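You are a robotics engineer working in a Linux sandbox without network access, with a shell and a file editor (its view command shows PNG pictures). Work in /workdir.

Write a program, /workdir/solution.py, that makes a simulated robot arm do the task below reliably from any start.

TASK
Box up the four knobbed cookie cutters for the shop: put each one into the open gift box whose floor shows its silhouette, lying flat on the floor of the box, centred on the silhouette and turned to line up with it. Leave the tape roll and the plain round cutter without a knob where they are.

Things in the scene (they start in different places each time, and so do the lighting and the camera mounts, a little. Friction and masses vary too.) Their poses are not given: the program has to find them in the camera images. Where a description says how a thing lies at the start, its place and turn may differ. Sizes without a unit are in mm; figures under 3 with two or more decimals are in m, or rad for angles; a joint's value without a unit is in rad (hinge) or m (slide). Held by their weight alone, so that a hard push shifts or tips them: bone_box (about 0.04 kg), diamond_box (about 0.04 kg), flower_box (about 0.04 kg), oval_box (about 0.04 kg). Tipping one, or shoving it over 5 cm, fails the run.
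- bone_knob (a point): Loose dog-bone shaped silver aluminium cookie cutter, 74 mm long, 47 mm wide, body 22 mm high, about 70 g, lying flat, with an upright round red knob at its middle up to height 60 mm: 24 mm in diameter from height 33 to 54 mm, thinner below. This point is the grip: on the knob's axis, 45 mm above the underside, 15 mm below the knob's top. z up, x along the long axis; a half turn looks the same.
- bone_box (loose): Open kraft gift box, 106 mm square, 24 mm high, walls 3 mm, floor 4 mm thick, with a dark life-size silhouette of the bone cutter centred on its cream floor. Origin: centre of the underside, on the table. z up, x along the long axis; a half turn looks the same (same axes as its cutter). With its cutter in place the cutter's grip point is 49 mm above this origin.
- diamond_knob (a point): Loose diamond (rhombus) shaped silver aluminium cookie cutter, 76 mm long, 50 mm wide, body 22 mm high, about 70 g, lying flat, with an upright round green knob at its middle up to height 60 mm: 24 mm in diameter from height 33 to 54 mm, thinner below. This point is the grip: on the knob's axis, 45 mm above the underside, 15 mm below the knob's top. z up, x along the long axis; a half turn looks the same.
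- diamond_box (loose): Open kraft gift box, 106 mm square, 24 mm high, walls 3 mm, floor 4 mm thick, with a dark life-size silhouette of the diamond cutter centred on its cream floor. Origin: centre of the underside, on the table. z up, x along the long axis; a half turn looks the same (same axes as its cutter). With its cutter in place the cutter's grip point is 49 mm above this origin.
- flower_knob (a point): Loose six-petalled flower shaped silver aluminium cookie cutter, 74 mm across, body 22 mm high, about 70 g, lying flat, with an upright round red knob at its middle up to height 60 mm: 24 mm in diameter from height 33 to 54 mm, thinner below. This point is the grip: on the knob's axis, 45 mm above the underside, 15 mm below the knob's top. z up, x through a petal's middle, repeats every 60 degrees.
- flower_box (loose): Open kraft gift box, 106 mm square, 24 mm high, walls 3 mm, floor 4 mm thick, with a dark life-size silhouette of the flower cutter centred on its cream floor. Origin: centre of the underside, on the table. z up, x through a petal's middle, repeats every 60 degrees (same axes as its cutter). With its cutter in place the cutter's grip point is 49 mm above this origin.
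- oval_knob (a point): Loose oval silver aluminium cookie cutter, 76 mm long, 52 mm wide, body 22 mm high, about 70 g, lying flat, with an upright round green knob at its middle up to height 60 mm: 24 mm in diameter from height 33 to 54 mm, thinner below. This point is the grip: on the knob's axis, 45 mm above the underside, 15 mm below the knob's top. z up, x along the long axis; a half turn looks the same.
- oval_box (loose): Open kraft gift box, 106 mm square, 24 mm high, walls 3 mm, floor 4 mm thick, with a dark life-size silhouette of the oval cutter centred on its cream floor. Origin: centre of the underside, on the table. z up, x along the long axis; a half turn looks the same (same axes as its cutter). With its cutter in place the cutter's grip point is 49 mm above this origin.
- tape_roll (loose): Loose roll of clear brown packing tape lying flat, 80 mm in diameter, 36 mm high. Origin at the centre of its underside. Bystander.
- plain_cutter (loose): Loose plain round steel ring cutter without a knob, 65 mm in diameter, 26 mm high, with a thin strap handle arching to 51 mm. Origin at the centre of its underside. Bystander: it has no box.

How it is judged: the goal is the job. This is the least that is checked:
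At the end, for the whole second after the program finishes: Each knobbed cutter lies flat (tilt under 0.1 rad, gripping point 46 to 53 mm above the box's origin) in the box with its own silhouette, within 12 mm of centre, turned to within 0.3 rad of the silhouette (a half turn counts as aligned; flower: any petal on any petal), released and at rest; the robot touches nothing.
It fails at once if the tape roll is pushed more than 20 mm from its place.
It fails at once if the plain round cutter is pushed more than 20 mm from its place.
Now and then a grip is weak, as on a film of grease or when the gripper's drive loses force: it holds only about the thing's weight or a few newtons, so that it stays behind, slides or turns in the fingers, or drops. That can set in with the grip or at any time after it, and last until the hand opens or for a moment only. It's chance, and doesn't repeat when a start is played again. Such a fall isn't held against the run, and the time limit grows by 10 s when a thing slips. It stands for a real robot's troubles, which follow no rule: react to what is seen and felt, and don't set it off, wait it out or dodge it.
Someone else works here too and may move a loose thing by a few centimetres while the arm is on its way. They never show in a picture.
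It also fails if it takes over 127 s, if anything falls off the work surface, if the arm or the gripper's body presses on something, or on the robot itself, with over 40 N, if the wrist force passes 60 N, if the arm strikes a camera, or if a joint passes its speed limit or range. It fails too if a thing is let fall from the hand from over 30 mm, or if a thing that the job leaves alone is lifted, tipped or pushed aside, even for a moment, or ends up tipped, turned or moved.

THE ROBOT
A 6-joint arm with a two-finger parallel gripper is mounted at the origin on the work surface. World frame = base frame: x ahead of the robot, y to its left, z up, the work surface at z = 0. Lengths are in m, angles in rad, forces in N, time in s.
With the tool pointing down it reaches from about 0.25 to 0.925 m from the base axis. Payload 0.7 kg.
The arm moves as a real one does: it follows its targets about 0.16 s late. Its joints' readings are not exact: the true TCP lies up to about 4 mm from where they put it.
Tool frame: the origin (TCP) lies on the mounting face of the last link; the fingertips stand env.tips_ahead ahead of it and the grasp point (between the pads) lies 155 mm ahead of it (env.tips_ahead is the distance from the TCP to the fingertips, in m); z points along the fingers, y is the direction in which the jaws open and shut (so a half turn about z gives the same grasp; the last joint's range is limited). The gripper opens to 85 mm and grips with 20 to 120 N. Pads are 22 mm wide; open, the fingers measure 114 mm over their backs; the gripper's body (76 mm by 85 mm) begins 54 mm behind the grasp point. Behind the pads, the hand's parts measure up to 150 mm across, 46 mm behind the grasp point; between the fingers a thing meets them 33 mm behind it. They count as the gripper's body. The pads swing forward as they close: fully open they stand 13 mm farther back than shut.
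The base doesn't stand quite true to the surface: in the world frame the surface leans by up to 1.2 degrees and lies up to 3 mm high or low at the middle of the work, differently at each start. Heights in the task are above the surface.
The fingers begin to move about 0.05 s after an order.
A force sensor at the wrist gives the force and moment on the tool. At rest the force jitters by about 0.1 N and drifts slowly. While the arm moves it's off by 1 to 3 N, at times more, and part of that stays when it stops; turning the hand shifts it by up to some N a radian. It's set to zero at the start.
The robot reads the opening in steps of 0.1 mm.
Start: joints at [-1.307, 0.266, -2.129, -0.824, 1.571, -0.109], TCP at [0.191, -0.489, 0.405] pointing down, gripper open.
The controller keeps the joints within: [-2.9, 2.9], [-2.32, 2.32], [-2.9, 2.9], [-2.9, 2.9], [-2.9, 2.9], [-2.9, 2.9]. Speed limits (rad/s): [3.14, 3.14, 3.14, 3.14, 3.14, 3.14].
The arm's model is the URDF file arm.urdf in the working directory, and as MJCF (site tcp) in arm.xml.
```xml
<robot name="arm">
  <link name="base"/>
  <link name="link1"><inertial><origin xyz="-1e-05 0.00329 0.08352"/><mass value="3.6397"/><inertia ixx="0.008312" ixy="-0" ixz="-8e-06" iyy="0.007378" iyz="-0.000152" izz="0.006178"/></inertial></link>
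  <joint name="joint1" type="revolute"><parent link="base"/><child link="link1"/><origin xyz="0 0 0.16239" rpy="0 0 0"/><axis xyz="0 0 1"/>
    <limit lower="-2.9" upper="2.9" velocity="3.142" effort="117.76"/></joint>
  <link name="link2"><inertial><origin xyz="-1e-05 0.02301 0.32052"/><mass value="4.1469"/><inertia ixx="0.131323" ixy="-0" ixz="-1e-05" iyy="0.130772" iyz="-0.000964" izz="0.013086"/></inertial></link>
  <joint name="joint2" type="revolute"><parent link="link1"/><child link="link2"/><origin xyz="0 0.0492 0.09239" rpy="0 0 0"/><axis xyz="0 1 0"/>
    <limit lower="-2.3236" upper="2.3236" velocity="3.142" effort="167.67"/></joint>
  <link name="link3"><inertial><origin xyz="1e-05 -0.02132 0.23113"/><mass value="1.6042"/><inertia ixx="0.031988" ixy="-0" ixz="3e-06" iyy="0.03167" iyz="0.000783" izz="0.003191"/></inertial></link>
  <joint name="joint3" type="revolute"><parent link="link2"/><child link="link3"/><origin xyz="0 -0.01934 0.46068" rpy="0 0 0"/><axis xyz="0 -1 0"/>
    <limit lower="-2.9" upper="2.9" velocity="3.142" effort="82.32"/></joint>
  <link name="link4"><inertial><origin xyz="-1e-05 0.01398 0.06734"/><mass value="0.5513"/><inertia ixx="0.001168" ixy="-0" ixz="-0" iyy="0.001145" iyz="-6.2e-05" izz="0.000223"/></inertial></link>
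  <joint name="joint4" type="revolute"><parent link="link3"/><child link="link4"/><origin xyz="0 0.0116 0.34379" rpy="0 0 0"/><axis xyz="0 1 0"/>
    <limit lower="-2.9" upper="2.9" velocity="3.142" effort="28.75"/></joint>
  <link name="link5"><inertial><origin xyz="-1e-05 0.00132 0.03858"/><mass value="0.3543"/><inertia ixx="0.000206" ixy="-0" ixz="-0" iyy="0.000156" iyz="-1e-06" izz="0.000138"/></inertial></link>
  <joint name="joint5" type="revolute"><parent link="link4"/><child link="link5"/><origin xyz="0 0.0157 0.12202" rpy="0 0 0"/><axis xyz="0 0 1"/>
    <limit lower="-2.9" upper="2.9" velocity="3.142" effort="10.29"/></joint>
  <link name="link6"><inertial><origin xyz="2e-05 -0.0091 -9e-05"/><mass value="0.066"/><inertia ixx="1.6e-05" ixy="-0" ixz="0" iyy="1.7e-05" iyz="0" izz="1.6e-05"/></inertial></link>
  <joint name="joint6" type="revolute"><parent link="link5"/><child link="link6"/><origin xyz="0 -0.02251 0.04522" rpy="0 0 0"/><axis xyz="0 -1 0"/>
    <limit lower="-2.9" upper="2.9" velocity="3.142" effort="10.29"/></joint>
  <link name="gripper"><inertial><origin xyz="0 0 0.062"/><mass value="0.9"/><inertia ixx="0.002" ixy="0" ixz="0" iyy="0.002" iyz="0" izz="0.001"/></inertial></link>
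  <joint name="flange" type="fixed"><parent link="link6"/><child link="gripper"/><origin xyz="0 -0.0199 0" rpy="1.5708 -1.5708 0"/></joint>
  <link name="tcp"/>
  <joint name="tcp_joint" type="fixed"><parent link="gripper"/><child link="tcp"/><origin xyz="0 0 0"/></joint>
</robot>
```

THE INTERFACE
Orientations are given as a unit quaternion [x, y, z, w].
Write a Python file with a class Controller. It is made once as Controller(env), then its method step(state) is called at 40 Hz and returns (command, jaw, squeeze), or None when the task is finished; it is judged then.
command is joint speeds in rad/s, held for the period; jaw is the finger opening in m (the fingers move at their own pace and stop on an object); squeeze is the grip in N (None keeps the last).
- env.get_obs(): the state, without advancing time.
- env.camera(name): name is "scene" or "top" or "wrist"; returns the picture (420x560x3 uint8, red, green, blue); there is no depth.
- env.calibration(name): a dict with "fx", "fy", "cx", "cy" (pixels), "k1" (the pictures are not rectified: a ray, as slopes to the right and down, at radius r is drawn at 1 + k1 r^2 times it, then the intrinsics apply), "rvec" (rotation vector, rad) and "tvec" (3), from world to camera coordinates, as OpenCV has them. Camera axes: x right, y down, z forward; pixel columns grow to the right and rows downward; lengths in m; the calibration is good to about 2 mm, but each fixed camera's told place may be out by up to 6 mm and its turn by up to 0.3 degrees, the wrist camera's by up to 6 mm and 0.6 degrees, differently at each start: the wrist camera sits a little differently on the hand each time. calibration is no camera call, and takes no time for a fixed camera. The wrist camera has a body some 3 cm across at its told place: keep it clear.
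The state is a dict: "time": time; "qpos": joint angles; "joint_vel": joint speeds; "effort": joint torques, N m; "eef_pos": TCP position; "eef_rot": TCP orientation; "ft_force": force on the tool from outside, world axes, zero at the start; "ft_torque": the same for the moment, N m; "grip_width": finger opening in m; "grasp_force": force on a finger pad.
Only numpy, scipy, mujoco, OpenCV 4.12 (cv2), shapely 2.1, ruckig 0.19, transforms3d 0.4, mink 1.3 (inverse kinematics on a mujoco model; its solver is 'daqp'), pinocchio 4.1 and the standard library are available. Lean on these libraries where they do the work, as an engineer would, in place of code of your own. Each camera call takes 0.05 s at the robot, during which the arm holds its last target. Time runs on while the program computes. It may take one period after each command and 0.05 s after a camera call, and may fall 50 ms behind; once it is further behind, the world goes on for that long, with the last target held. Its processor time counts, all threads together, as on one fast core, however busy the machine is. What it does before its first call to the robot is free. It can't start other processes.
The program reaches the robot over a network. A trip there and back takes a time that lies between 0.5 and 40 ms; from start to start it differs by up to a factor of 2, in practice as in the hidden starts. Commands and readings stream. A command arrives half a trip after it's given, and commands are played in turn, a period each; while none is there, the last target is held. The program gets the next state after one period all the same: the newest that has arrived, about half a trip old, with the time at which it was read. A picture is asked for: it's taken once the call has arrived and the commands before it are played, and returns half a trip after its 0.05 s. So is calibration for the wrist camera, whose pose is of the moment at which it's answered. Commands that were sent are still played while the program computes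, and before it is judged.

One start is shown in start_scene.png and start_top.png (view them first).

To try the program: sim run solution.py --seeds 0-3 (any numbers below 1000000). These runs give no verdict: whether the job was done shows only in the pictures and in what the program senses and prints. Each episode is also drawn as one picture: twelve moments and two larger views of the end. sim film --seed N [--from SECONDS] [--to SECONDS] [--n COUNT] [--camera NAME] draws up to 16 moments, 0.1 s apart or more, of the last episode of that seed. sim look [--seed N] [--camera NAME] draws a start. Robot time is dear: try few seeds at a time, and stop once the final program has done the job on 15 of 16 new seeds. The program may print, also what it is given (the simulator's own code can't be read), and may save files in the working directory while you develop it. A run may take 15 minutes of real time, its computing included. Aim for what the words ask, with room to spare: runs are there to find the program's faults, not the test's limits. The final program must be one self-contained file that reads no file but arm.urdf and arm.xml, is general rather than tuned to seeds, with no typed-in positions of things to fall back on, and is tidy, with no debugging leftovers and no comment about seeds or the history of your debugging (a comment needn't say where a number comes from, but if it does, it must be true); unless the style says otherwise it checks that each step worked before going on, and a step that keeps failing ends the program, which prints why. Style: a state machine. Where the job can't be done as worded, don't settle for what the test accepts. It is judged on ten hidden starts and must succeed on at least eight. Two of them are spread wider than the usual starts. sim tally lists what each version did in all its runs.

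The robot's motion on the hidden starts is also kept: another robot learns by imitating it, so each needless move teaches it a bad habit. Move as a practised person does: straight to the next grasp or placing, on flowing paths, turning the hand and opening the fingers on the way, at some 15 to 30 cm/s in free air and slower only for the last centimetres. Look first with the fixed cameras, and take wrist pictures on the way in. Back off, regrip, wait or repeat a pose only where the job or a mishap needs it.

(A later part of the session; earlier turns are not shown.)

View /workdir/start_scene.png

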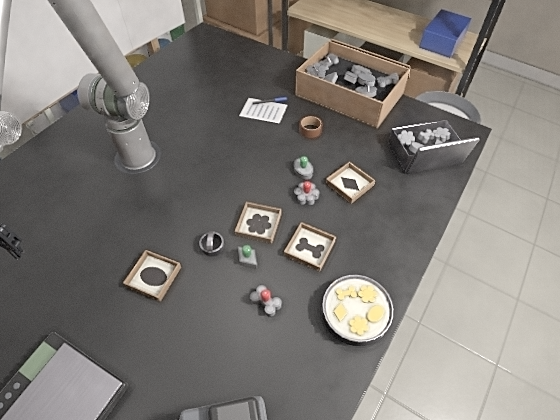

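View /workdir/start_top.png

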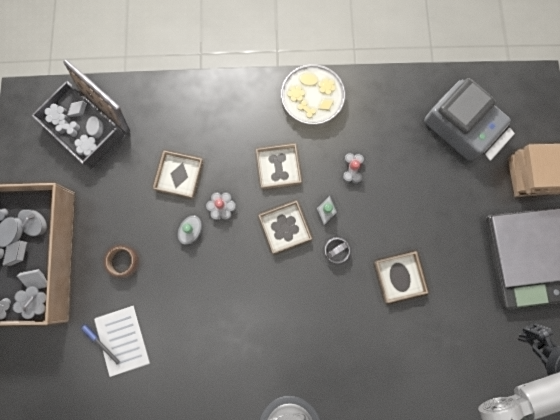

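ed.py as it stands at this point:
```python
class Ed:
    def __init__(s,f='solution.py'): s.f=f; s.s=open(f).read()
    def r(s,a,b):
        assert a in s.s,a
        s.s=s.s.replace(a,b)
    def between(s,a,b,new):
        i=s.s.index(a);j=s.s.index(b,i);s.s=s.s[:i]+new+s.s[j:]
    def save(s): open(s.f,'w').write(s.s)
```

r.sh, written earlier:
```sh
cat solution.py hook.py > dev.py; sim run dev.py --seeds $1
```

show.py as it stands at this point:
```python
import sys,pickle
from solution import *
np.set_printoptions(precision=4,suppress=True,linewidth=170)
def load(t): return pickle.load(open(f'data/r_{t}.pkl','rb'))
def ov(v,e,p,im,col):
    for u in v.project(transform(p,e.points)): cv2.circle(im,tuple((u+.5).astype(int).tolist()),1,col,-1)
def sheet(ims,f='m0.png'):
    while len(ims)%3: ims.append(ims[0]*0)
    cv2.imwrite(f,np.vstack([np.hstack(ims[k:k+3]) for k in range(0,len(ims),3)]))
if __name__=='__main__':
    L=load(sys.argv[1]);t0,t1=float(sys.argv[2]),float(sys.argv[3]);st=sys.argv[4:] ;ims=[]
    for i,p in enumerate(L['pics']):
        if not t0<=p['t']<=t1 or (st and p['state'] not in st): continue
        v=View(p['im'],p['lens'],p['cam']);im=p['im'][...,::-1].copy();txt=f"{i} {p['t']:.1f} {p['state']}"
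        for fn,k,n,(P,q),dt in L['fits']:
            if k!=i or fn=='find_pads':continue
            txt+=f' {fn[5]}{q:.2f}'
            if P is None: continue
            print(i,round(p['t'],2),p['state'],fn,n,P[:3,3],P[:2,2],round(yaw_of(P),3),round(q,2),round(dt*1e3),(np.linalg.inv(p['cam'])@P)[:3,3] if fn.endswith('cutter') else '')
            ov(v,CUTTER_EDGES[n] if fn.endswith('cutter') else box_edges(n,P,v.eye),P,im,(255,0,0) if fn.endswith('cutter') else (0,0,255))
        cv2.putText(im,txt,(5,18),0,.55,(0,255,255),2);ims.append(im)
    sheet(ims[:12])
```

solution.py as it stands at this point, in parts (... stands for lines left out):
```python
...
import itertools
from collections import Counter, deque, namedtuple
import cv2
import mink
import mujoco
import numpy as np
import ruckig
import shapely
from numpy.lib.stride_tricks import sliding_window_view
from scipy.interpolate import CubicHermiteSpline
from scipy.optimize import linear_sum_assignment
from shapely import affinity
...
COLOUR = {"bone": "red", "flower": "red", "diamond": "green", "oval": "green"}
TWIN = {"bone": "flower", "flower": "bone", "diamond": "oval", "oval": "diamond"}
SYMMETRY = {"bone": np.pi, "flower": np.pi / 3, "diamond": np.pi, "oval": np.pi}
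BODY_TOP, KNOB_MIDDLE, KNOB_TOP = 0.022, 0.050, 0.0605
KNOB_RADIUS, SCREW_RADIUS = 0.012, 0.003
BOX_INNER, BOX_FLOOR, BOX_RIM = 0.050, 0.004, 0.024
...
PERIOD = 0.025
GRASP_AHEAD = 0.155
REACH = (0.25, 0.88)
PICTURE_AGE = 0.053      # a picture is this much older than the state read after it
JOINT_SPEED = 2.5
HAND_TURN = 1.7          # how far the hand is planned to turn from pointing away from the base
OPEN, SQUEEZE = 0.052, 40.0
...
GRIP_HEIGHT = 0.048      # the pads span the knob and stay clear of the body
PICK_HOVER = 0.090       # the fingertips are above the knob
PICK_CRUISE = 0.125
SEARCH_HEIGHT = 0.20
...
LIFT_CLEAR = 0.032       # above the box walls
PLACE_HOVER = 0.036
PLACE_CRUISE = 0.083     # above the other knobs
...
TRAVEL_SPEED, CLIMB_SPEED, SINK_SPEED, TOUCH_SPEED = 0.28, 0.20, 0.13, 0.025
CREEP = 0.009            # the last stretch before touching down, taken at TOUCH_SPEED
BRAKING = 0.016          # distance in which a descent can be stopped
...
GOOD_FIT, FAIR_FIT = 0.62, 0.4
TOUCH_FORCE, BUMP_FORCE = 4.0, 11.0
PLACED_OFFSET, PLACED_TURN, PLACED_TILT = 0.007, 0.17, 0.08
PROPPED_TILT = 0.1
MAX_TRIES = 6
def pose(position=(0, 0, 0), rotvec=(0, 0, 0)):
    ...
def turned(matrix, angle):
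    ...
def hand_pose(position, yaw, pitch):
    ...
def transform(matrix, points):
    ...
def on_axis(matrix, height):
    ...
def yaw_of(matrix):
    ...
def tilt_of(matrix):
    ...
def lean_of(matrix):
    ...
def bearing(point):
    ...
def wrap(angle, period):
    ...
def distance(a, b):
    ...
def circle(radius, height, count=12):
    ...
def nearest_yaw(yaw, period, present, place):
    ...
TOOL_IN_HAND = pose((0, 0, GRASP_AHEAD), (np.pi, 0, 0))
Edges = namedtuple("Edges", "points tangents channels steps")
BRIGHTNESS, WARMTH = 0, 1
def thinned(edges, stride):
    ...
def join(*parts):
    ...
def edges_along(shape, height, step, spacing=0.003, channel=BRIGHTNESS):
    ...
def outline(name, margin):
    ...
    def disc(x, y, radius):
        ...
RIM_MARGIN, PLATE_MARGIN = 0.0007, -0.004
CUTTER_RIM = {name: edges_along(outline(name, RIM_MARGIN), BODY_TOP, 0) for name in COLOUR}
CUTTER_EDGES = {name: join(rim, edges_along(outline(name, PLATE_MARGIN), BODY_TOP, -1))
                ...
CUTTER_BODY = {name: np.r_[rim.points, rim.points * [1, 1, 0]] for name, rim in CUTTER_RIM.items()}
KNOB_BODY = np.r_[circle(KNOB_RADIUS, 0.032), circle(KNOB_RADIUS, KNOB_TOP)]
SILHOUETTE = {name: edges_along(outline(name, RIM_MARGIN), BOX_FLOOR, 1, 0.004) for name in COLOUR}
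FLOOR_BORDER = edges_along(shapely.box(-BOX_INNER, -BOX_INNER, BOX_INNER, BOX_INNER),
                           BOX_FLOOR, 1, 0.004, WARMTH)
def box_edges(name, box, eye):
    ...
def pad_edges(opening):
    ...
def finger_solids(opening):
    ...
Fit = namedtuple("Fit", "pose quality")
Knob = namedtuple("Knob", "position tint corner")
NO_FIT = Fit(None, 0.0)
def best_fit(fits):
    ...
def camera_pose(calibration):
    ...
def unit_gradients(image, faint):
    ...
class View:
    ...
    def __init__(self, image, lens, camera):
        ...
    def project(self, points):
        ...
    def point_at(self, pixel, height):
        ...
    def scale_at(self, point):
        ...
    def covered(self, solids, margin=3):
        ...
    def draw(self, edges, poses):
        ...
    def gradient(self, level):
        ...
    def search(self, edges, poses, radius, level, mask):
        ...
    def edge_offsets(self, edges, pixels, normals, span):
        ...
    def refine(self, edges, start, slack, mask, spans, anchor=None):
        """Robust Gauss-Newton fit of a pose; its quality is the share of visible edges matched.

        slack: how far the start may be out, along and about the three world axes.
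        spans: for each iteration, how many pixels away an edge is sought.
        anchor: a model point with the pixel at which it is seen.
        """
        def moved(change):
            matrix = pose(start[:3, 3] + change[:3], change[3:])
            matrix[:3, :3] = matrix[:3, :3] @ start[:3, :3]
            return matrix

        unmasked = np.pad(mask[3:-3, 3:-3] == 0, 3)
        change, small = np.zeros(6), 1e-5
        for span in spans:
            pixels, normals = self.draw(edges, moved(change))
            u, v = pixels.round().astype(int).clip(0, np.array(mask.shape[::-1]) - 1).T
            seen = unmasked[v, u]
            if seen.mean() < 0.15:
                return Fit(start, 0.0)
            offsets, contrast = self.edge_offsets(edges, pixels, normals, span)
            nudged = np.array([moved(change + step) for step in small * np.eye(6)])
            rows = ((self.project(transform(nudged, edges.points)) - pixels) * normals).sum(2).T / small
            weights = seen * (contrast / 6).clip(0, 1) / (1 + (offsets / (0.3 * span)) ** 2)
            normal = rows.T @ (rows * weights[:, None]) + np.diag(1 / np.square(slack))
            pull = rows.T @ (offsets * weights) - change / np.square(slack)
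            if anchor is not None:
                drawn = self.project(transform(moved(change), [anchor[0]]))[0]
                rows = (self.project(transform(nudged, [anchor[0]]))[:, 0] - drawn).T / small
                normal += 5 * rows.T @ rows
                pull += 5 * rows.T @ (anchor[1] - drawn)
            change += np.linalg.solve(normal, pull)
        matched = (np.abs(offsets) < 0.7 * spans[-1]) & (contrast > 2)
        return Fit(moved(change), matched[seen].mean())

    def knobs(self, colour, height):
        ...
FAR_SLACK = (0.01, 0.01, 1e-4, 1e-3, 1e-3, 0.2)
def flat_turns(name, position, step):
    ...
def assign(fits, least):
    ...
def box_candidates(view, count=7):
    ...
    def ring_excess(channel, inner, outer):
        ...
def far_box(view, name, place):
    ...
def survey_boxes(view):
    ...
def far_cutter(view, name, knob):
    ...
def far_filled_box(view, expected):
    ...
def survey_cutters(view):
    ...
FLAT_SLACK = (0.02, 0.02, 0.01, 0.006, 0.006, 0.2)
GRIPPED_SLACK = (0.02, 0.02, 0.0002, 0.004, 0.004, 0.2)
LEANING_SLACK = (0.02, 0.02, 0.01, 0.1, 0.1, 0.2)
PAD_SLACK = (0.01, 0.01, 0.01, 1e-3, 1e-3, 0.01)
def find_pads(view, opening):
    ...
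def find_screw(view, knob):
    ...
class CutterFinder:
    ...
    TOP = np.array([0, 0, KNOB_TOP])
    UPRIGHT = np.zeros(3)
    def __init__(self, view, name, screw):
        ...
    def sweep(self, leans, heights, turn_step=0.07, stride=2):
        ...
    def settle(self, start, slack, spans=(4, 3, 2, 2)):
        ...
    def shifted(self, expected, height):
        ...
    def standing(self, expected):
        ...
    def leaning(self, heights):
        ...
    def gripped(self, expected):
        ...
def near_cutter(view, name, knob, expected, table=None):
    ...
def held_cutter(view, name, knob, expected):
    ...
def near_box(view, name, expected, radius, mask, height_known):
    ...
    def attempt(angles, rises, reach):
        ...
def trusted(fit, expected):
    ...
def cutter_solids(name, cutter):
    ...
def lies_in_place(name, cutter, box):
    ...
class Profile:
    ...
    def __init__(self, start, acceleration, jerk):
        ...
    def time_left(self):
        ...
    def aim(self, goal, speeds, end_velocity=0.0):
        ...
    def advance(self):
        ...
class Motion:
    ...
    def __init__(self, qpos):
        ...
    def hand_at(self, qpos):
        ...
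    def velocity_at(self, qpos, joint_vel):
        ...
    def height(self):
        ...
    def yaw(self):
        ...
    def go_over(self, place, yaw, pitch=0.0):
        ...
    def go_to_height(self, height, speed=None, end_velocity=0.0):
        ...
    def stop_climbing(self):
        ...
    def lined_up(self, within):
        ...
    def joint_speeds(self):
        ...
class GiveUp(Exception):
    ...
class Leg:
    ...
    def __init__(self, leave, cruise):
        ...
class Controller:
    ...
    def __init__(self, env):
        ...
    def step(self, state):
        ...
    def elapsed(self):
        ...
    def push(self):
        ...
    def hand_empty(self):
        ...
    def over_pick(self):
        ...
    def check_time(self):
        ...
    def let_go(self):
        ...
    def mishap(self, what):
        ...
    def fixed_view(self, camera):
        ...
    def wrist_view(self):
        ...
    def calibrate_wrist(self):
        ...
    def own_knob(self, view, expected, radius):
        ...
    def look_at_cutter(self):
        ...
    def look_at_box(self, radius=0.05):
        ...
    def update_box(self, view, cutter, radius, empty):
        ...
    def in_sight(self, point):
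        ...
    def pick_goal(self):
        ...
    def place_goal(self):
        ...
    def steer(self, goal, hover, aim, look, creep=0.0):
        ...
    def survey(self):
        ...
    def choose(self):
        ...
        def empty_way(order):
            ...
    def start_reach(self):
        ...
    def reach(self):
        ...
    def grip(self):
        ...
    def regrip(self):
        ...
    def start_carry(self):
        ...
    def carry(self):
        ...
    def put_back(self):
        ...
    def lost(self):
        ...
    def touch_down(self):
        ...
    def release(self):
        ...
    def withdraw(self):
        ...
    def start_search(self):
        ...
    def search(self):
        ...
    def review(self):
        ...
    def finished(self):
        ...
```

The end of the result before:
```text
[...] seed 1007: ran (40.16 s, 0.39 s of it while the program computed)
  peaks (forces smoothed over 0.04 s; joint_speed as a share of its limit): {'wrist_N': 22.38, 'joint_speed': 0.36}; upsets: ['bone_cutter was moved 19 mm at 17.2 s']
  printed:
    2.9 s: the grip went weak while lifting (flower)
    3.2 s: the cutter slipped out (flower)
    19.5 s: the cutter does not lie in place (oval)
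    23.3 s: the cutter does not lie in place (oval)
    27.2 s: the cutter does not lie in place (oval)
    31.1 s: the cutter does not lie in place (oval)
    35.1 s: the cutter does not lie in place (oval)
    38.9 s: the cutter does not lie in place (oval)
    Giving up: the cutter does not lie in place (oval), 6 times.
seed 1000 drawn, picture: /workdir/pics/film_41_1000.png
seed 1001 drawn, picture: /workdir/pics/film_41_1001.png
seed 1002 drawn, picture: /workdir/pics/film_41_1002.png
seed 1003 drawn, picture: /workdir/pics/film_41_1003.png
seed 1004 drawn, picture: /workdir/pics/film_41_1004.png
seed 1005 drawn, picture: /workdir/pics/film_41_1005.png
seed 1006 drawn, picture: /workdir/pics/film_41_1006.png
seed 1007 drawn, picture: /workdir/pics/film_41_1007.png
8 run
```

```bash
cd /workdir; sh r.sh 1007; sh r.sh 1002
```

View /workdir/pics/film_41_1007.png

```text
seed 1007: ran (42.8 s, 0.28 s of it while the program computed)
  peaks (forces smoothed over 0.04 s; joint_speed as a share of its limit): {'wrist_N': 21.58, 'joint_speed': 0.31}; upsets: ['bone_cutter was moved 19 mm at 15.5 s']
  printed:
       touch flower above -5.1 push -0.8
       touch diamond above 3.5 push 14.2
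       touch oval above -5.2 push 0.0
    17.8 s: the cutter does not lie in place (oval)
       touch oval above -5.1 push -0.1
    21.6 s: the cutter does not lie in place (oval)
       touch oval above -5.3 push 0.0
    25.3 s: the cutter does not lie in place (oval)
    27.7 s: the box or the held cutter was not seen clearly (oval)
    30.1 s: the box or the held cutter was not seen clearly (oval)
       touch oval above -5.1 push 0.8
    33.8 s: the cutter does not lie in place (oval)
       touch oval above -5.2 push -0.4
    37.5 s: the cutter does not lie in place (oval)
       touch oval above -5.4 push -0.1
    41.4 s: the cutter does not lie in place (oval)
    Giving up: the cutter does not lie in place (oval), 6 times.
       bone [ 1.08e+01 -7.93e+02 -1.00e-01] yaw -0.903 tilt 0.000
       flower [ 1.8  3.  -7.1] yaw 0.005 tilt 0.007
       diamond [-0.7 -0.8  7.4] yaw -0.005 tilt 0.007
       oval [ -0.1   0.2 -17.6] yaw 0.002 tilt 0.007
       minq {'near_cutter': 0.46, 'held_cutter': 0.84, 'near_box': 0.33, 'find_pads': 0.83}
       tag bfff
seed 1007 drawn, picture: /workdir/pics/film_42_1007.png
1 run
seed 1002: ran (26.59 s, 0.53 s of it while the program computed)
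  peaks (forces smoothed over 0.04 s; joint_speed as a share of its limit): {'wrist_N': 56.66, 'joint_speed': 0.49}
  printed:
       touch bone above -5.0 push 4.3
       touch oval above 1.7 push 5.1
    19.0 s: the cutter met something on the way down (diamond)
    20.3 s: the cutter met something on the way down (diamond)
    21.5 s: the cutter met something on the way down (diamond)
    22.7 s: the cutter met something on the way down (diamond)
    23.9 s: the cutter met something on the way down (diamond)
    25.2 s: the cutter met something on the way down (diamond)
    Giving up: the cutter met something on the way down (diamond), 6 times.
       bone [-0.2 -5.  -3.2] yaw -0.007 tilt 0.007
       flower [  73.1 -349.2   -0. ] yaw 0.318 tilt 0.000
       diamond [ 225.8 -413.1   17.9] yaw 0.815 tilt 0.004
       oval [ 0.2 -0.5  4.7] yaw 0.000 tilt 0.012
       minq {'near_cutter': 0.26, 'held_cutter': 0.4, 'near_box': 0.75, 'find_pads': 0.81}
       tag 07e7
seed 1002 drawn, picture: /workdir/pics/film_43_1002.png
1 run
```

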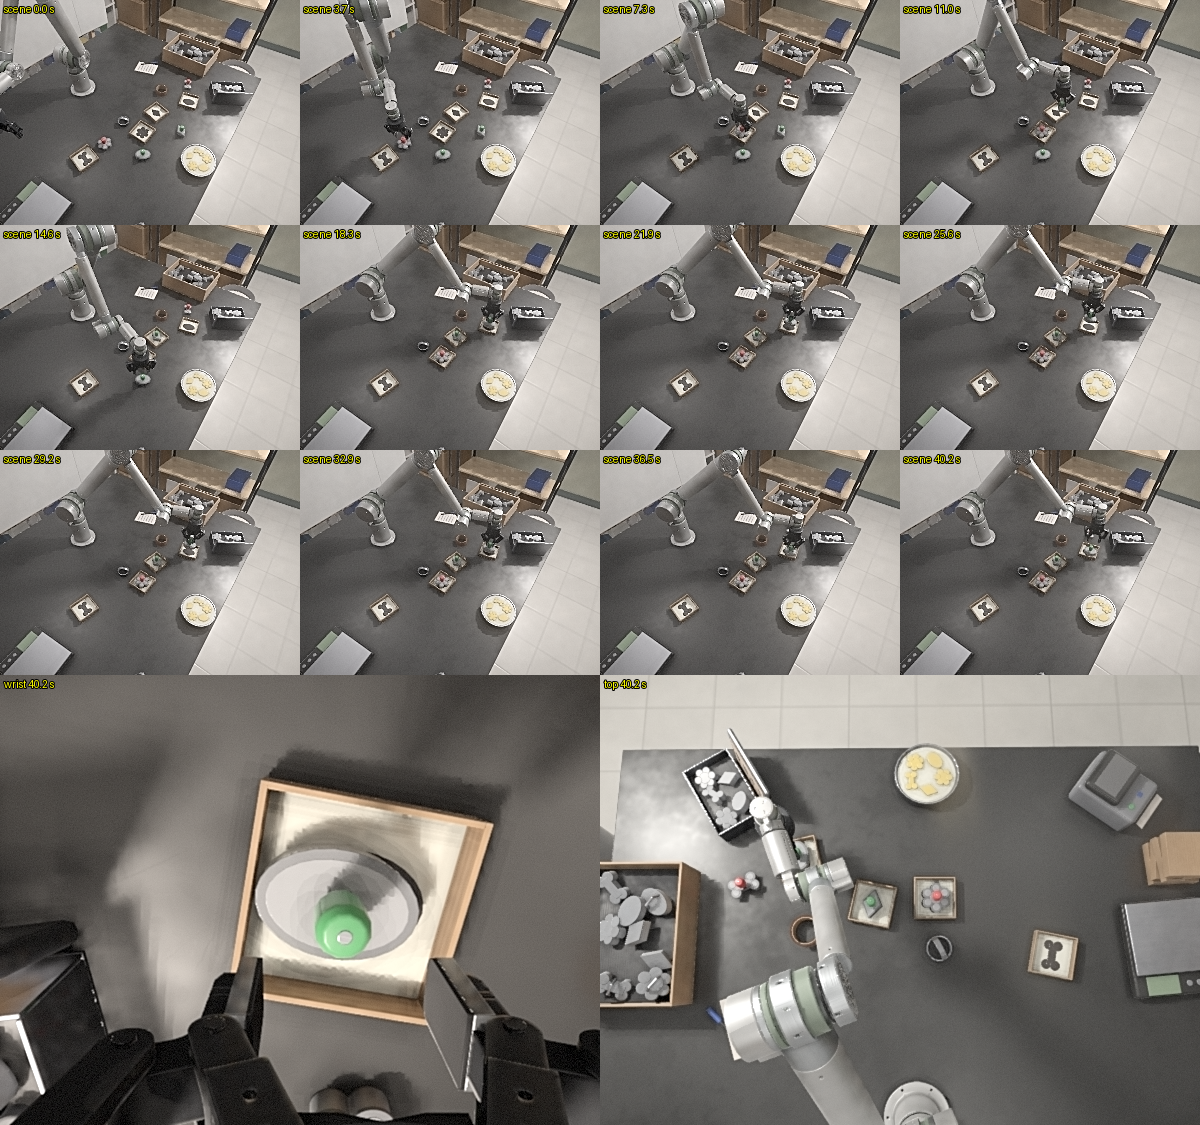

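```bash
cd /workdir; python3 show.py bfff 0 18 carry withdraw; cp m0.png m1.png; python3 show.py 07e7 0 19.2 | cut -c1-110; python3 show.py 07e7 3 19.2 >/dev/null
```

View /workdir/m1.png

View /workdir/m0.png

```text
3 4.01 carry held_cutter flower [ 0.4998 -0.093   0.0814] [-0.0002 -0.0065] 0.074 0.97 8 [0.0141 0.0184 0.19  ]
3 4.01 carry near_box flower [ 0.5286 -0.0574  0.0114] [ 0.0006 -0.004 ] -0.025 0.84 12 
4 4.25 carry held_cutter flower [ 0.5194 -0.0628  0.0721] [ 0.0021 -0.0086] 0.016 0.9 8 [0.0141 0.0184 0.1902]
4 4.25 carry near_box flower [ 0.5292 -0.053   0.0108] [0.0015 0.0001] -0.012 0.78 12 
5 5.92 withdraw near_cutter flower [ 0.5312 -0.0527  0.0016] [-0.0074  0.0011] -0.013 0.96 28 [0.0108 0.0122 0.2105]
5 5.92 withdraw near_box None [ 0.5293 -0.0556  0.0087] [-0.0019  0.0099] -0.018 0.75 16 
7 9.12 carry held_cutter diamond [0.6056 0.0896 0.0829] [-0.0064 -0.0042] 2.752 0.94 8 [0.0141 0.0165 0.1888]
7 9.12 carry near_box diamond [ 0.5178  0.1111 -0.0047] [-0.0006 -0.001 ] 2.915 0.99 8 
8 9.86 carry held_cutter diamond [0.5176 0.1097 0.0683] [-0.0094 -0.0058] 2.925 0.89 4 [0.014  0.0164 0.1888]
8 9.86 carry near_box diamond [ 0.5143  0.1101 -0.0056] [-0.0028  0.0026] 2.926 0.98 8 
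9 11.15 withdraw near_cutter diamond [0.5164 0.1108 0.0013] [-0.007  -0.0002] 2.916 0.86 40 [0.0107 0.0133 0.1955]
9 11.15 withdraw near_box None [ 0.5156  0.1102 -0.0061] [-0.0024  0.0047] 2.921 0.98 12 
12 15.87 carry held_cutter oval [0.6316 0.2549 0.0856] [-0.0139 -0.0004] 0.277 0.94 8 [0.0141 0.0162 0.1895]
12 15.87 carry near_box oval [0.635  0.2933 0.0102] [ 0.0002 -0.0009] 0.222 0.91 8 
13 16.08 carry held_cutter oval [0.6321 0.2859 0.0781] [-0.0128  0.0003] 0.253 0.88 8 [0.0141 0.0162 0.1895]
13 16.08 carry near_box oval [0.6344 0.2988 0.0104] [0.0026 0.004 ] 0.201 0.71 60 
14 17.77 withdraw near_cutter oval [ 0.6361  0.3    -0.001 ] [-0.0055  0.0032] 0.212 0.93 44 [0.0109 0.01   0.2114]
14 17.77 withdraw near_box None [0.6335 0.3006 0.0115] [ 0.0045 -0.015 ] 0.225 0.53 24 
2 3.07 reach near_cutter bone [0.6322 0.1215 0.0079] [ 0.008  -0.0088] 0.679 0.67 52 [-0.076   0.0037  0.2523]
2 3.07 reach near_cutter flower [0.6319 0.1245 0.0016] [0.0033 0.0009] 0.074 0.31 40 [-0.0783  0.0037  0.2588]
3 3.43 reach near_cutter bone [0.6324 0.1244 0.0062] [ 0.0226 -0.005 ] 0.669 0.77 52 [-0.0117  0.0061  0.2534]
4 5.6 carry held_cutter bone [0.6233 0.2623 0.0869] [ 0.0115 -0.0228] 0.066 0.64 20 [0.0169 0.0227 0.1902]
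4 5.6 carry near_box bone [0.6139 0.2969 0.0049] [-0.      0.0001] 3.063 0.98 8 
5 5.82 carry held_cutter bone [0.6192 0.2866 0.074 ] [ 0.0151 -0.0233] -0.045 0.77 8 [0.0171 0.0228 0.1905]
5 5.82 carry near_box bone [0.6134 0.2979 0.0044] [-0.0025  0.0014] 3.054 0.81 8 
6 7.47 withdraw near_cutter bone [0.6141 0.2989 0.0004] [0.0065 0.0006] 3.05 0.69 52 [0.0144 0.0206 0.1995]
6 7.47 withdraw near_box None [0.6135 0.294  0.0036] [-0.0004 -0.0004] 3.056 0.75 16 
7 8.39 reach near_cutter oval [ 0.5572  0.4229 -0.0028] [ 0.0067 -0.0021] 1.637 0.97 28 [0.0166 0.0224 0.2682]
7 8.39 reach near_cutter diamond [0.5588 0.4211 0.0011] [ 0.0035 -0.    ] 2.327 0.26 40 [0.016  0.0213 0.2637]
8 8.68 reach near_cutter oval [ 0.5573  0.4223 -0.005 ] [ 0.0085 -0.    ] 1.61 0.99 31 [0.0173 0.0157 0.2384]
9 11.15 carry held_cutter oval [0.5165 0.1971 0.0826] [-0.0016  0.0066] 2.526 0.97 8 [0.0173 0.0213 0.1848]
9 11.15 carry near_box oval [ 0.4953  0.1254 -0.0029] [0.0009 0.0025] 2.804 0.86 8 
10 11.79 carry held_cutter oval [0.5009 0.1248 0.0727] [-0.0147  0.0044] 2.805 0.87 4 [0.0173 0.0213 0.1847]
10 11.79 carry near_box oval [ 0.4966  0.1273 -0.0037] [ 0.001  -0.0015] 2.805 1.0 4 
11 13.16 withdraw near_cutter oval [0.498  0.1277 0.0034] [0.0117 0.0015] 2.807 0.9 24 [0.0169 0.0172 0.1889]
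11 13.16 withdraw near_box None [ 0.4979  0.1271 -0.0013] [0.0167 0.0053] 2.807 0.99 4 
12 14.3 reach near_cutter diamond [0.4188 0.3113 0.0157] [0.0005 0.0039] 0.554 0.76 28 [-0.006   0.0045  0.239
13 17.24 carry held_cutter diamond [ 0.5113 -0.0606  0.093 ] [-0.0012  0.0046] -0.11 0.4 96 [0.0156 0.0205 0.1
13 17.24 carry near_box diamond [ 0.5243 -0.1498 -0.0019] [0.0013 0.0074] 2.871 0.89 12 
14 18.09 carry held_cutter diamond [ 0.5276 -0.1521  0.063 ] [0.0013 0.0036] -0.275 0.47 100 [0.0157 0.0207 0.
14 18.09 carry near_box diamond [ 0.5259 -0.1442 -0.003 ] [0.0008 0.0019] 2.867 1.0 8 
15 18.32 carry held_cutter diamond [ 0.526  -0.1515  0.0424] [0.0045 0.003 ] -0.286 0.47 88 [0.0158 0.0207 0.1
15 18.32 carry near_box diamond [ 0.5262 -0.1445 -0.0026] [ 0.0022 -0.0004] 2.868 1.0 8 
16 18.55 carry held_cutter diamond [ 0.5252 -0.1496  0.0303] [0.0058 0.0025] -0.295 0.46 84 [0.0157 0.0207 0.1
16 18.55 carry near_box diamond [ 0.5263 -0.1445 -0.0022] [0.0037 0.0001] 2.869 1.0 8
```

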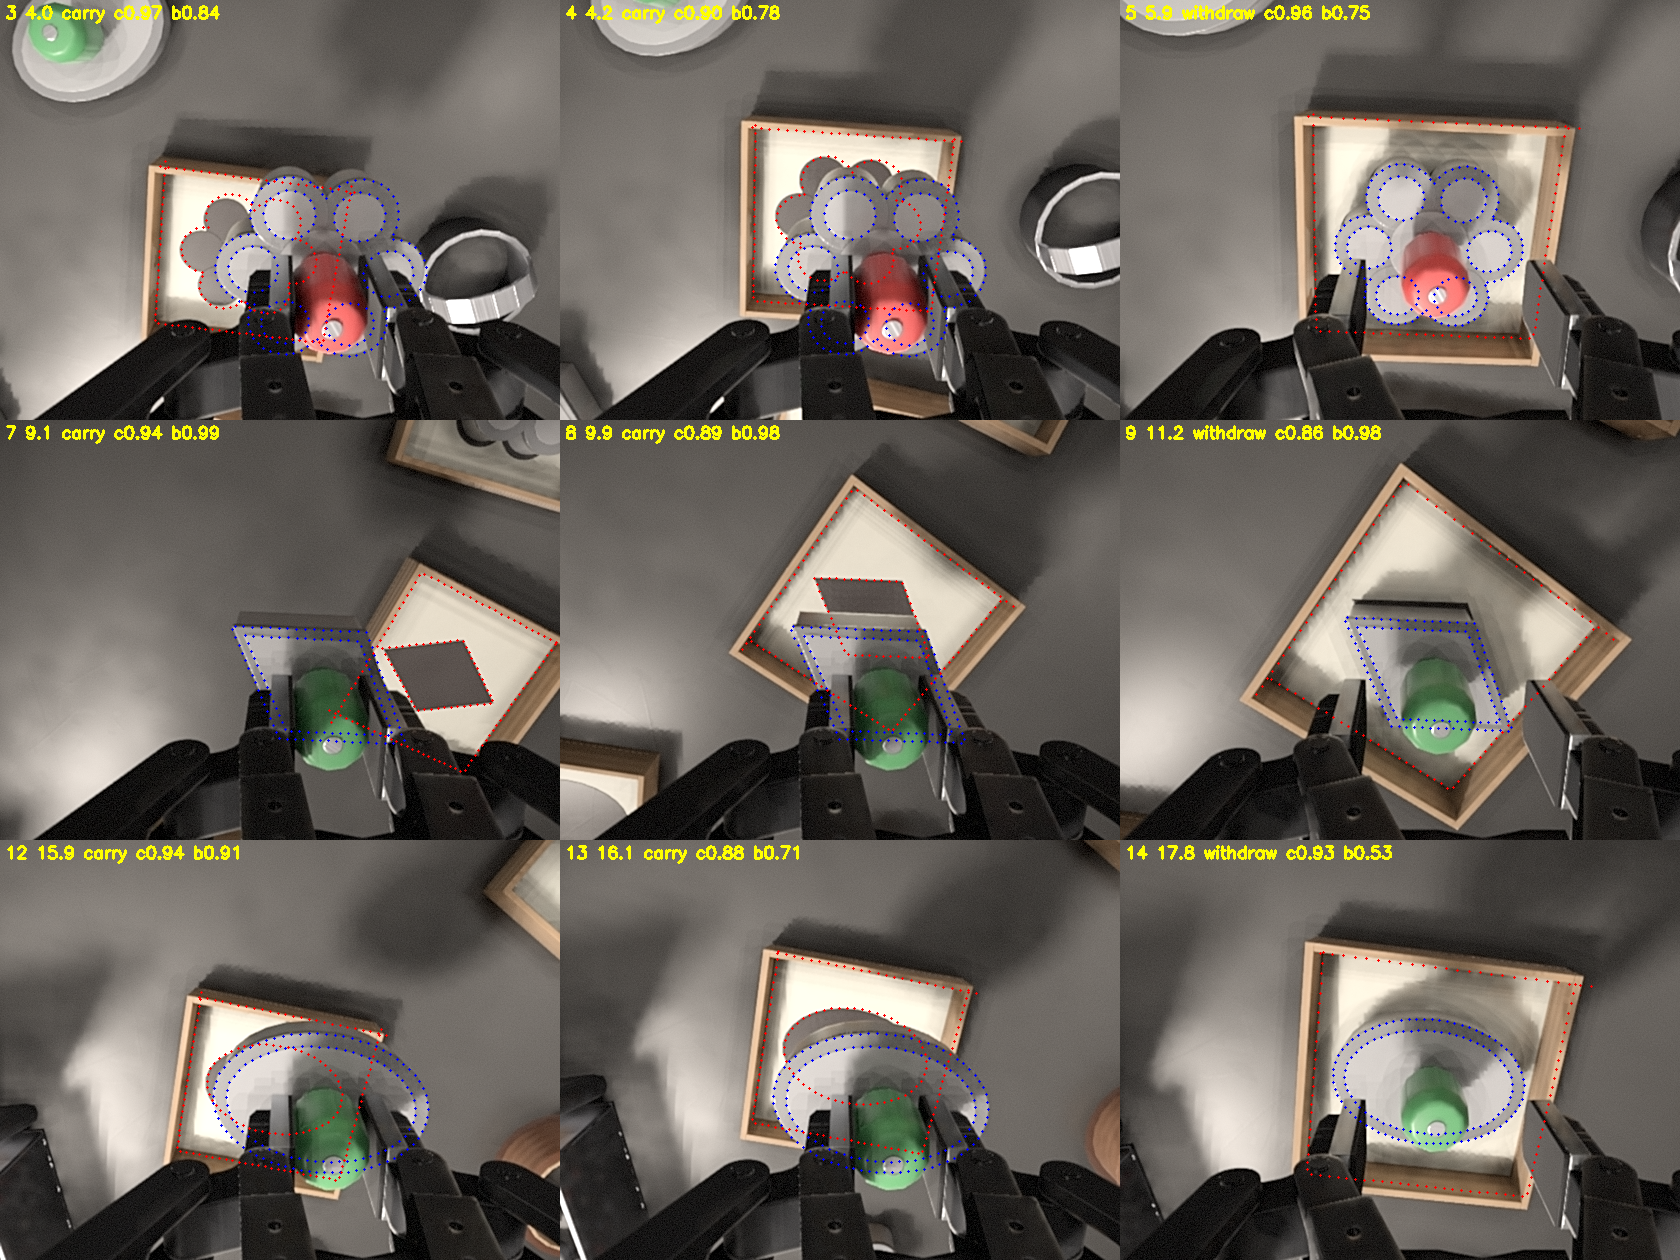

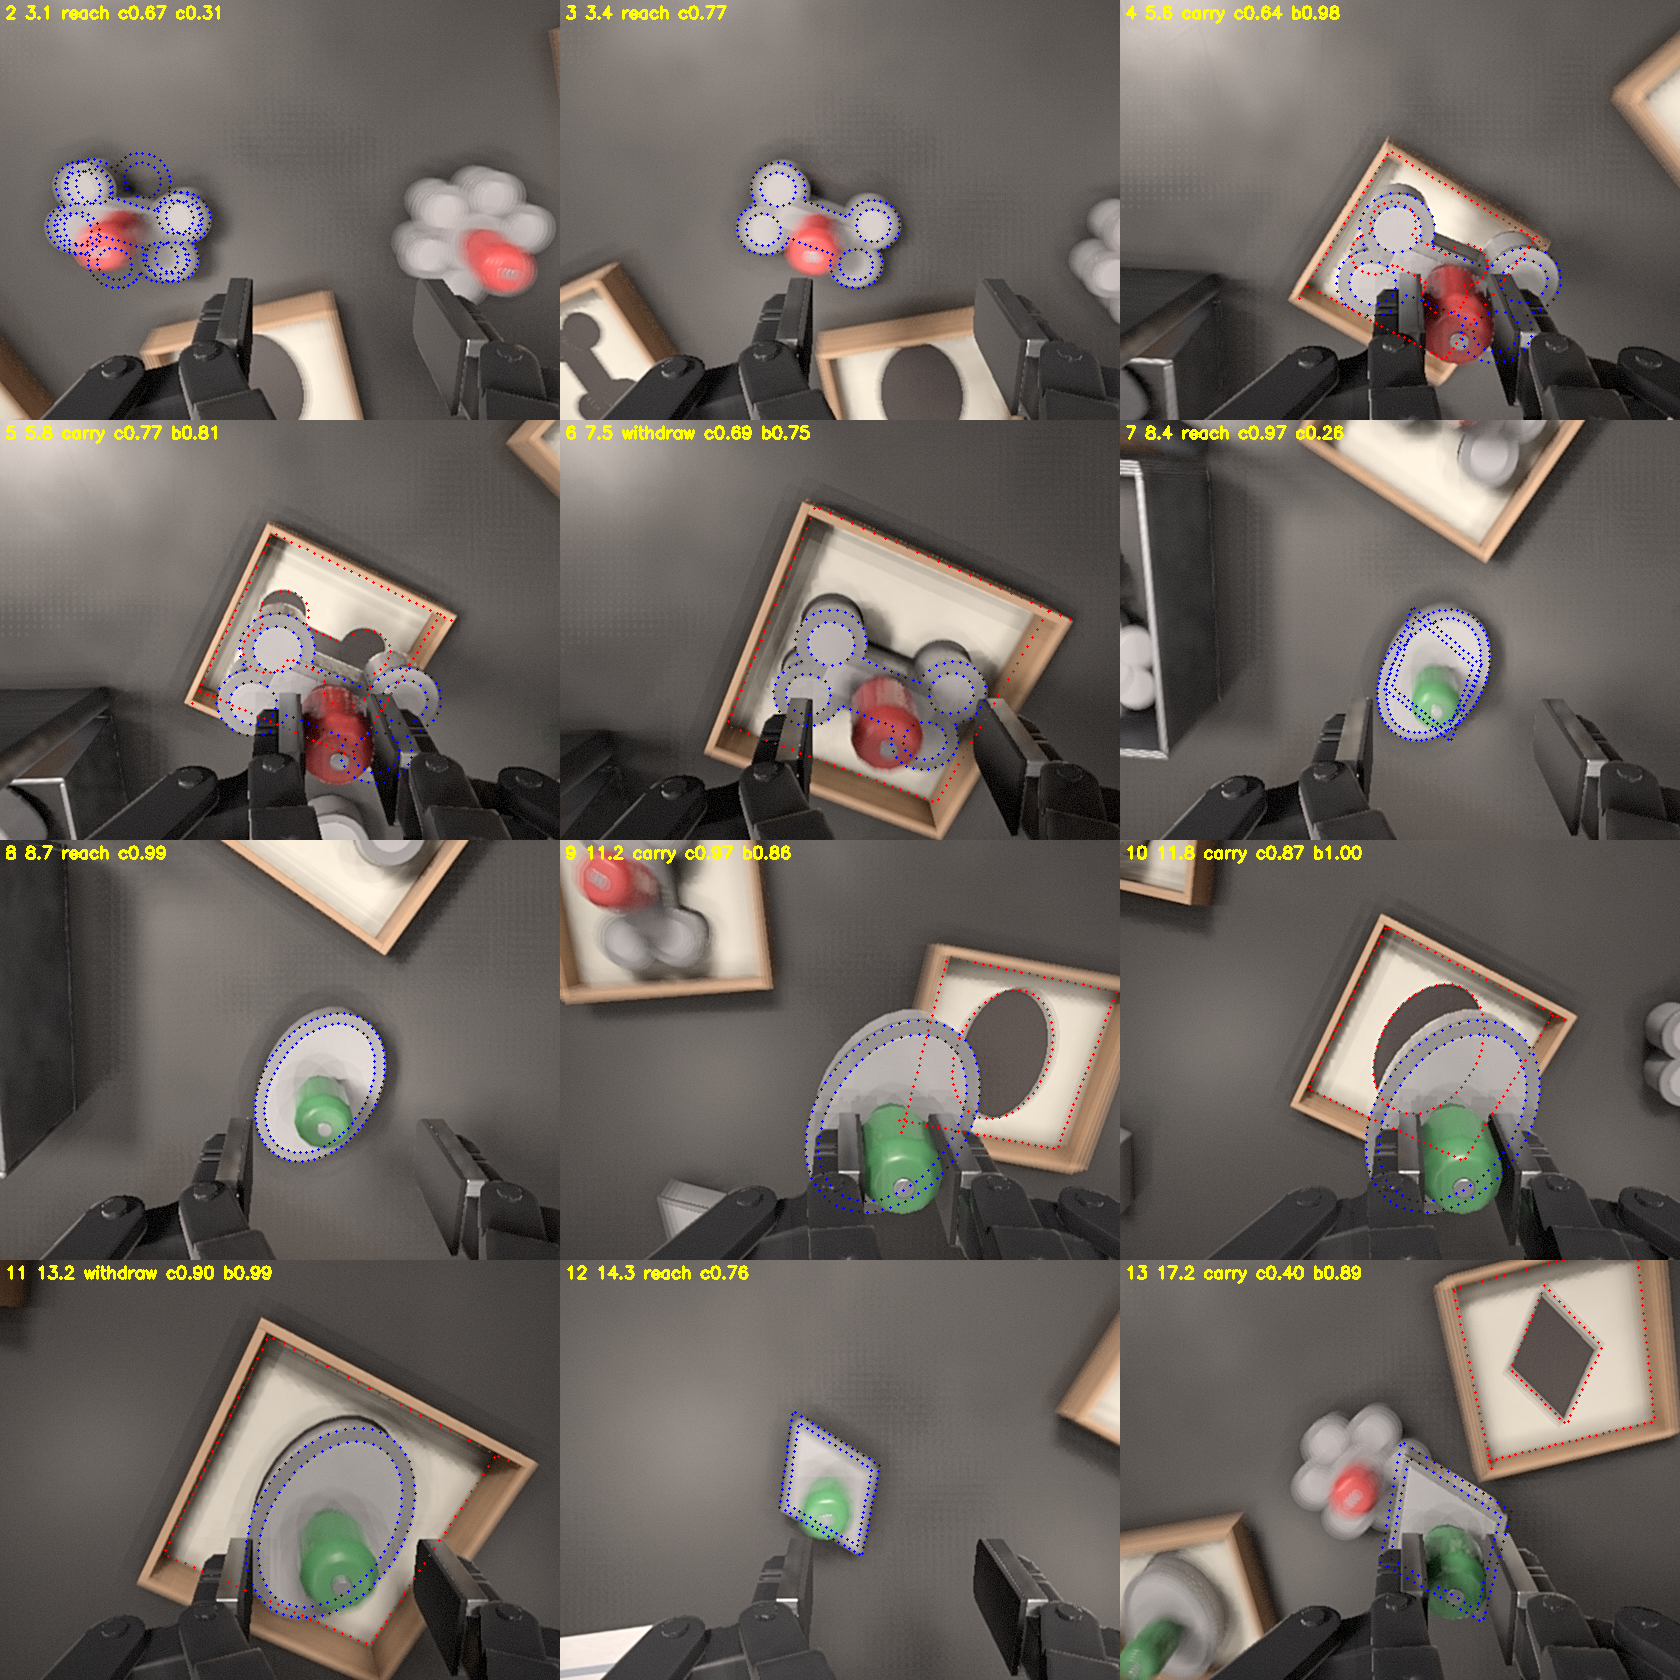

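```bash
cd /workdir; python3 - <<'E'
from ed import *
e=Ed()
e.r('''        matched = (np.abs(offsets) < 0.7 * spans[-1]) & (contrast > 2)
        return Fit(moved(change), matched[seen].mean())''','''        matched = (np.abs(offsets) < 0.7 * spans[-1]) & (contrast > 2)
        self.sharp = (np.exp(-(offsets/1.3)**2)*(contrast/(contrast+3)).clip(0,1)*(contrast>0))[seen].mean()
        return Fit(moved(change), matched[seen].mean())''')
e.f='sol_t.py';e.save()
E
cat > t10.py <<'E'
import sys,pickle
from sol_t import *
np.set_printoptions(precision=2,suppress=True,linewidth=200)
Z=np.arange(-20,21,4)*1e-3;print(' '*34,Z*1e3)
for t in sys.argv[1:]:
  L=pickle.load(open(f'data/r_{t}.pkl','rb'))
  for i,p in enumerate(L['pics'][:16]):
    if p['state'] not in('carry','reach','withdraw'):continue
    v=View(p['im'],p['lens'],p['cam']);n=p['name'];hand=p['cam']@np.linalg.inv(L['pics'][0]['cam']);v.hidden=v.covered([transform(hand,s) for s in finger_solids(p['w'])]);S=[]
    F=[f for f in L['fits'] if f[1]==i and f[0].endswith('cutter') and f[3][0] is not None]
    if not F: continue
    C=F[0][3][0]
    if p['state']=='reach':
        k=min(v.knobs(COLOUR[n],.05),key=lambda k:distance(k.position,C[:3,3]));f=CutterFinder(v,n,find_screw(v,k))
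        for z in Z: f.settle(f.sweep([f.UPRIGHT],[z+KNOB_TOP]),(.02,.02,1e-4,.006,.006,.2));S.append(v.sharp)
    else:
        m=v.covered(cutter_solids(n,C));nn=n if p['state']=='carry' else None
        for z in Z:
            E=p['boxes'][n];E=pose(v.point_at(v.project(E[:3,3]),z),(0,0,yaw_of(E)));b=v.search(thinned(box_edges(nn,E,v.eye),2),[turned(E,a) for a in(-.05,0,.05)],.014,2,m).pose
            v.refine(box_edges(nn,b,v.eye),b,(.02,.02,1e-4,.003,.003,.2),m,(6,4,3,3));S.append(v.sharp)
    print(f"{t} {i:2d} {p['state']:8s} {n:8s} {Z[np.argmax(S)]*1e3:5.0f}  ",np.array(S))
E
python3 t10.py bfff 07e7 211e b562
```

```text
                                   [-20. -16. -12.  -8.  -4.   0.   4.   8.  12.  16.  20.]
bfff  2 reach    flower       0   [0.26 0.23 0.27 0.35 0.57 0.76 0.49 0.21 0.21 0.18 0.24]
bfff  3 carry    flower       0   [0.47 0.4  0.52 0.47 0.71 0.73 0.66 0.42 0.5  0.55 0.54]
bfff  4 carry    flower      -4   [0.47 0.29 0.52 0.55 0.69 0.66 0.65 0.52 0.53 0.53 0.51]
bfff  5 withdraw flower      -4   [0.38 0.26 0.24 0.35 0.61 0.18 0.5  0.53 0.5  0.18 0.39]
bfff  6 reach    diamond      0   [0.27 0.26 0.32 0.37 0.58 0.71 0.6  0.33 0.3  0.26 0.23]
bfff  7 carry    diamond     -4   [0.22 0.29 0.4  0.71 0.83 0.64 0.51 0.43 0.4  0.44 0.6 ]
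bfff  8 carry    diamond     -8   [0.26 0.28 0.44 0.73 0.64 0.46 0.37 0.4  0.51 0.4  0.37]
bfff  9 withdraw diamond     -8   [0.6  0.56 0.35 0.66 0.52 0.54 0.44 0.53 0.48 0.3  0.14]
bfff 10 reach    oval         0   [0.28 0.28 0.35 0.42 0.57 0.8  0.39 0.17 0.27 0.33 0.28]
bfff 11 reach    oval         0   [0.23 0.28 0.34 0.41 0.53 0.79 0.44 0.13 0.29 0.37 0.32]
bfff 12 carry    oval        12   [0.71 0.71 0.71 0.71 0.7  0.72 0.73 0.73 0.74 0.71 0.63]
bfff 13 carry    oval        -4   [0.51 0.34 0.4  0.6  0.64 0.62 0.63 0.5  0.54 0.54 0.28]
bfff 14 withdraw oval        -8   [0.39 0.34 0.22 0.55 0.44 0.37 0.23 0.35 0.32 0.21 0.33]
bfff 15 reach    oval         0   [0.35 0.23 0.23 0.32 0.5  0.62 0.29 0.31 0.33 0.24 0.29]
07e7  2 reach    bone         0   [0.23 0.28 0.27 0.29 0.29 0.38 0.31 0.34 0.28 0.25 0.25]
07e7  3 reach    bone         4   [0.22 0.22 0.22 0.25 0.31 0.38 0.41 0.39 0.3  0.27 0.27]
07e7  4 carry    bone       -20   [0.56 0.53 0.52 0.5  0.51 0.46 0.54 0.51 0.45 0.43 0.26]
07e7  5 carry    bone        -4   [0.54 0.53 0.53 0.64 0.65 0.59 0.58 0.54 0.54 0.27 0.47]
07e7  6 withdraw bone       -20   [0.68 0.57 0.55 0.36 0.67 0.54 0.62 0.5  0.51 0.4  0.24]
07e7  7 reach    oval        -4   [0.29 0.32 0.33 0.47 0.64 0.6  0.47 0.44 0.34 0.37 0.36]
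07e7  8 reach    oval        -4   [0.26 0.29 0.35 0.51 0.72 0.47 0.36 0.31 0.28 0.25 0.27]
07e7  9 carry    oval         4   [0.17 0.17 0.24 0.32 0.36 0.35 0.43 0.38 0.33 0.35 0.29]
07e7 10 carry    oval        -4   [0.51 0.51 0.6  0.7  0.8  0.6  0.53 0.51 0.51 0.5  0.45]
07e7 11 withdraw oval         0   [0.64 0.64 0.56 0.34 0.35 0.75 0.54 0.52 0.5  0.33 0.21]
07e7 12 reach    diamond     16   [0.26 0.28 0.32 0.31 0.33 0.24 0.22 0.27 0.38 0.48 0.44]
07e7 13 carry    diamond      0   [0.27 0.26 0.36 0.35 0.48 0.55 0.39 0.22 0.16 0.14 0.25]
07e7 14 carry    diamond     -4   [0.41 0.39 0.39 0.5  0.82 0.53 0.35 0.4  0.57 0.42 0.26]
07e7 15 carry    diamond     -4   [0.26 0.26 0.34 0.42 0.7  0.37 0.46 0.35 0.28 0.3  0.41]
211e  2 reach    diamond      8   [0.21 0.21 0.22 0.25 0.28 0.29 0.36 0.42 0.36 0.27 0.29]
211e  3 carry    diamond      4   [0.23 0.2  0.22 0.27 0.41 0.3  0.42 0.42 0.32 0.2  0.21]
211e  4 carry    diamond      0   [0.16 0.18 0.28 0.39 0.66 0.67 0.47 0.39 0.43 0.42 0.42]
211e  5 withdraw diamond      0   [0.55 0.55 0.55 0.4  0.43 0.73 0.5  0.51 0.49 0.49 0.35]
211e  6 reach    flower       4   [0.24 0.28 0.28 0.3  0.35 0.46 0.49 0.44 0.31 0.26 0.23]
211e  7 carry    flower      -4   [0.31 0.25 0.28 0.34 0.48 0.35 0.47 0.42 0.43 0.4  0.44]
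211e  8 carry    flower       0   [0.36 0.37 0.41 0.52 0.64 0.74 0.59 0.5  0.52 0.45 0.45]
211e  9 withdraw flower       0   [0.57 0.55 0.56 0.28 0.29 0.59 0.52 0.53 0.47 0.31 0.39]
211e 10 reach    oval         8   [0.27 0.29 0.31 0.29 0.27 0.34 0.33 0.4  0.35 0.34 0.31]
211e 11 reach    oval         0   [0.35 0.27 0.34 0.38 0.37 0.66 0.65 0.43 0.32 0.33 0.35]
211e 12 carry    oval        -8   [0.52 0.48 0.38 0.57 0.52 0.5  0.49 0.53 0.46 0.43 0.44]
211e 13 carry    oval        -8   [0.45 0.5  0.59 0.71 0.7  0.59 0.48 0.51 0.44 0.44 0.44]
211e 14 withdraw oval        -4   [0.51 0.13 0.48 0.44 0.6  0.51 0.45 0.51 0.32 0.23 0.1 ]
211e 15 reach    bone        -4   [0.27 0.28 0.36 0.48 0.49 0.38 0.27 0.26 0.24 0.2  0.25]
b562  2 reach    flower       4   [0.18 0.2  0.22 0.25 0.38 0.64 0.7  0.39 0.24 0.23 0.21]
b562  3 carry    flower       0   [0.33 0.37 0.41 0.54 0.74 0.77 0.6  0.53 0.49 0.39 0.35]
b562  4 carry    flower      -4   [0.47 0.45 0.53 0.61 0.76 0.63 0.51 0.49 0.46 0.46 0.45]
b562  5 withdraw flower       0   [0.65 0.64 0.58 0.32 0.52 0.71 0.54 0.47 0.48 0.35 0.35]
b562  6 reach    bone         4   [0.18 0.16 0.19 0.25 0.32 0.53 0.66 0.39 0.25 0.22 0.18]
b562  7 reach    bone         4   [0.17 0.15 0.17 0.22 0.3  0.51 0.69 0.44 0.27 0.18 0.21]
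b562  8 carry    bone        -4   [0.28 0.44 0.49 0.61 0.7  0.67 0.53 0.36 0.44 0.34 0.22]
b562  9 carry    bone        -4   [0.3  0.43 0.54 0.63 0.75 0.63 0.49 0.51 0.49 0.51 0.44]
b562 10 withdraw bone         0   [0.61 0.58 0.57 0.53 0.43 0.74 0.49 0.46 0.46 0.49 0.39]
b562 11 reach    oval        -4   [0.3  0.33 0.34 0.4  0.76 0.58 0.4  0.36 0.4  0.35 0.39]
b562 12 reach    oval        -4   [0.27 0.24 0.32 0.48 0.79 0.45 0.47 0.41 0.38 0.34 0.35]
b562 13 carry    oval         4   [0.67 0.61 0.61 0.62 0.59 0.62 0.7  0.6  0.63 0.62 0.59]
b562 14 carry    oval         4   [0.23 0.42 0.32 0.45 0.52 0.5  0.56 0.5  0.36 0.5  0.37]
b562 15 withdraw oval       -20   [0.64 0.64 0.62 0.59 0.33 0.23 0.57 0.53 0.49 0.46 0.22]
```

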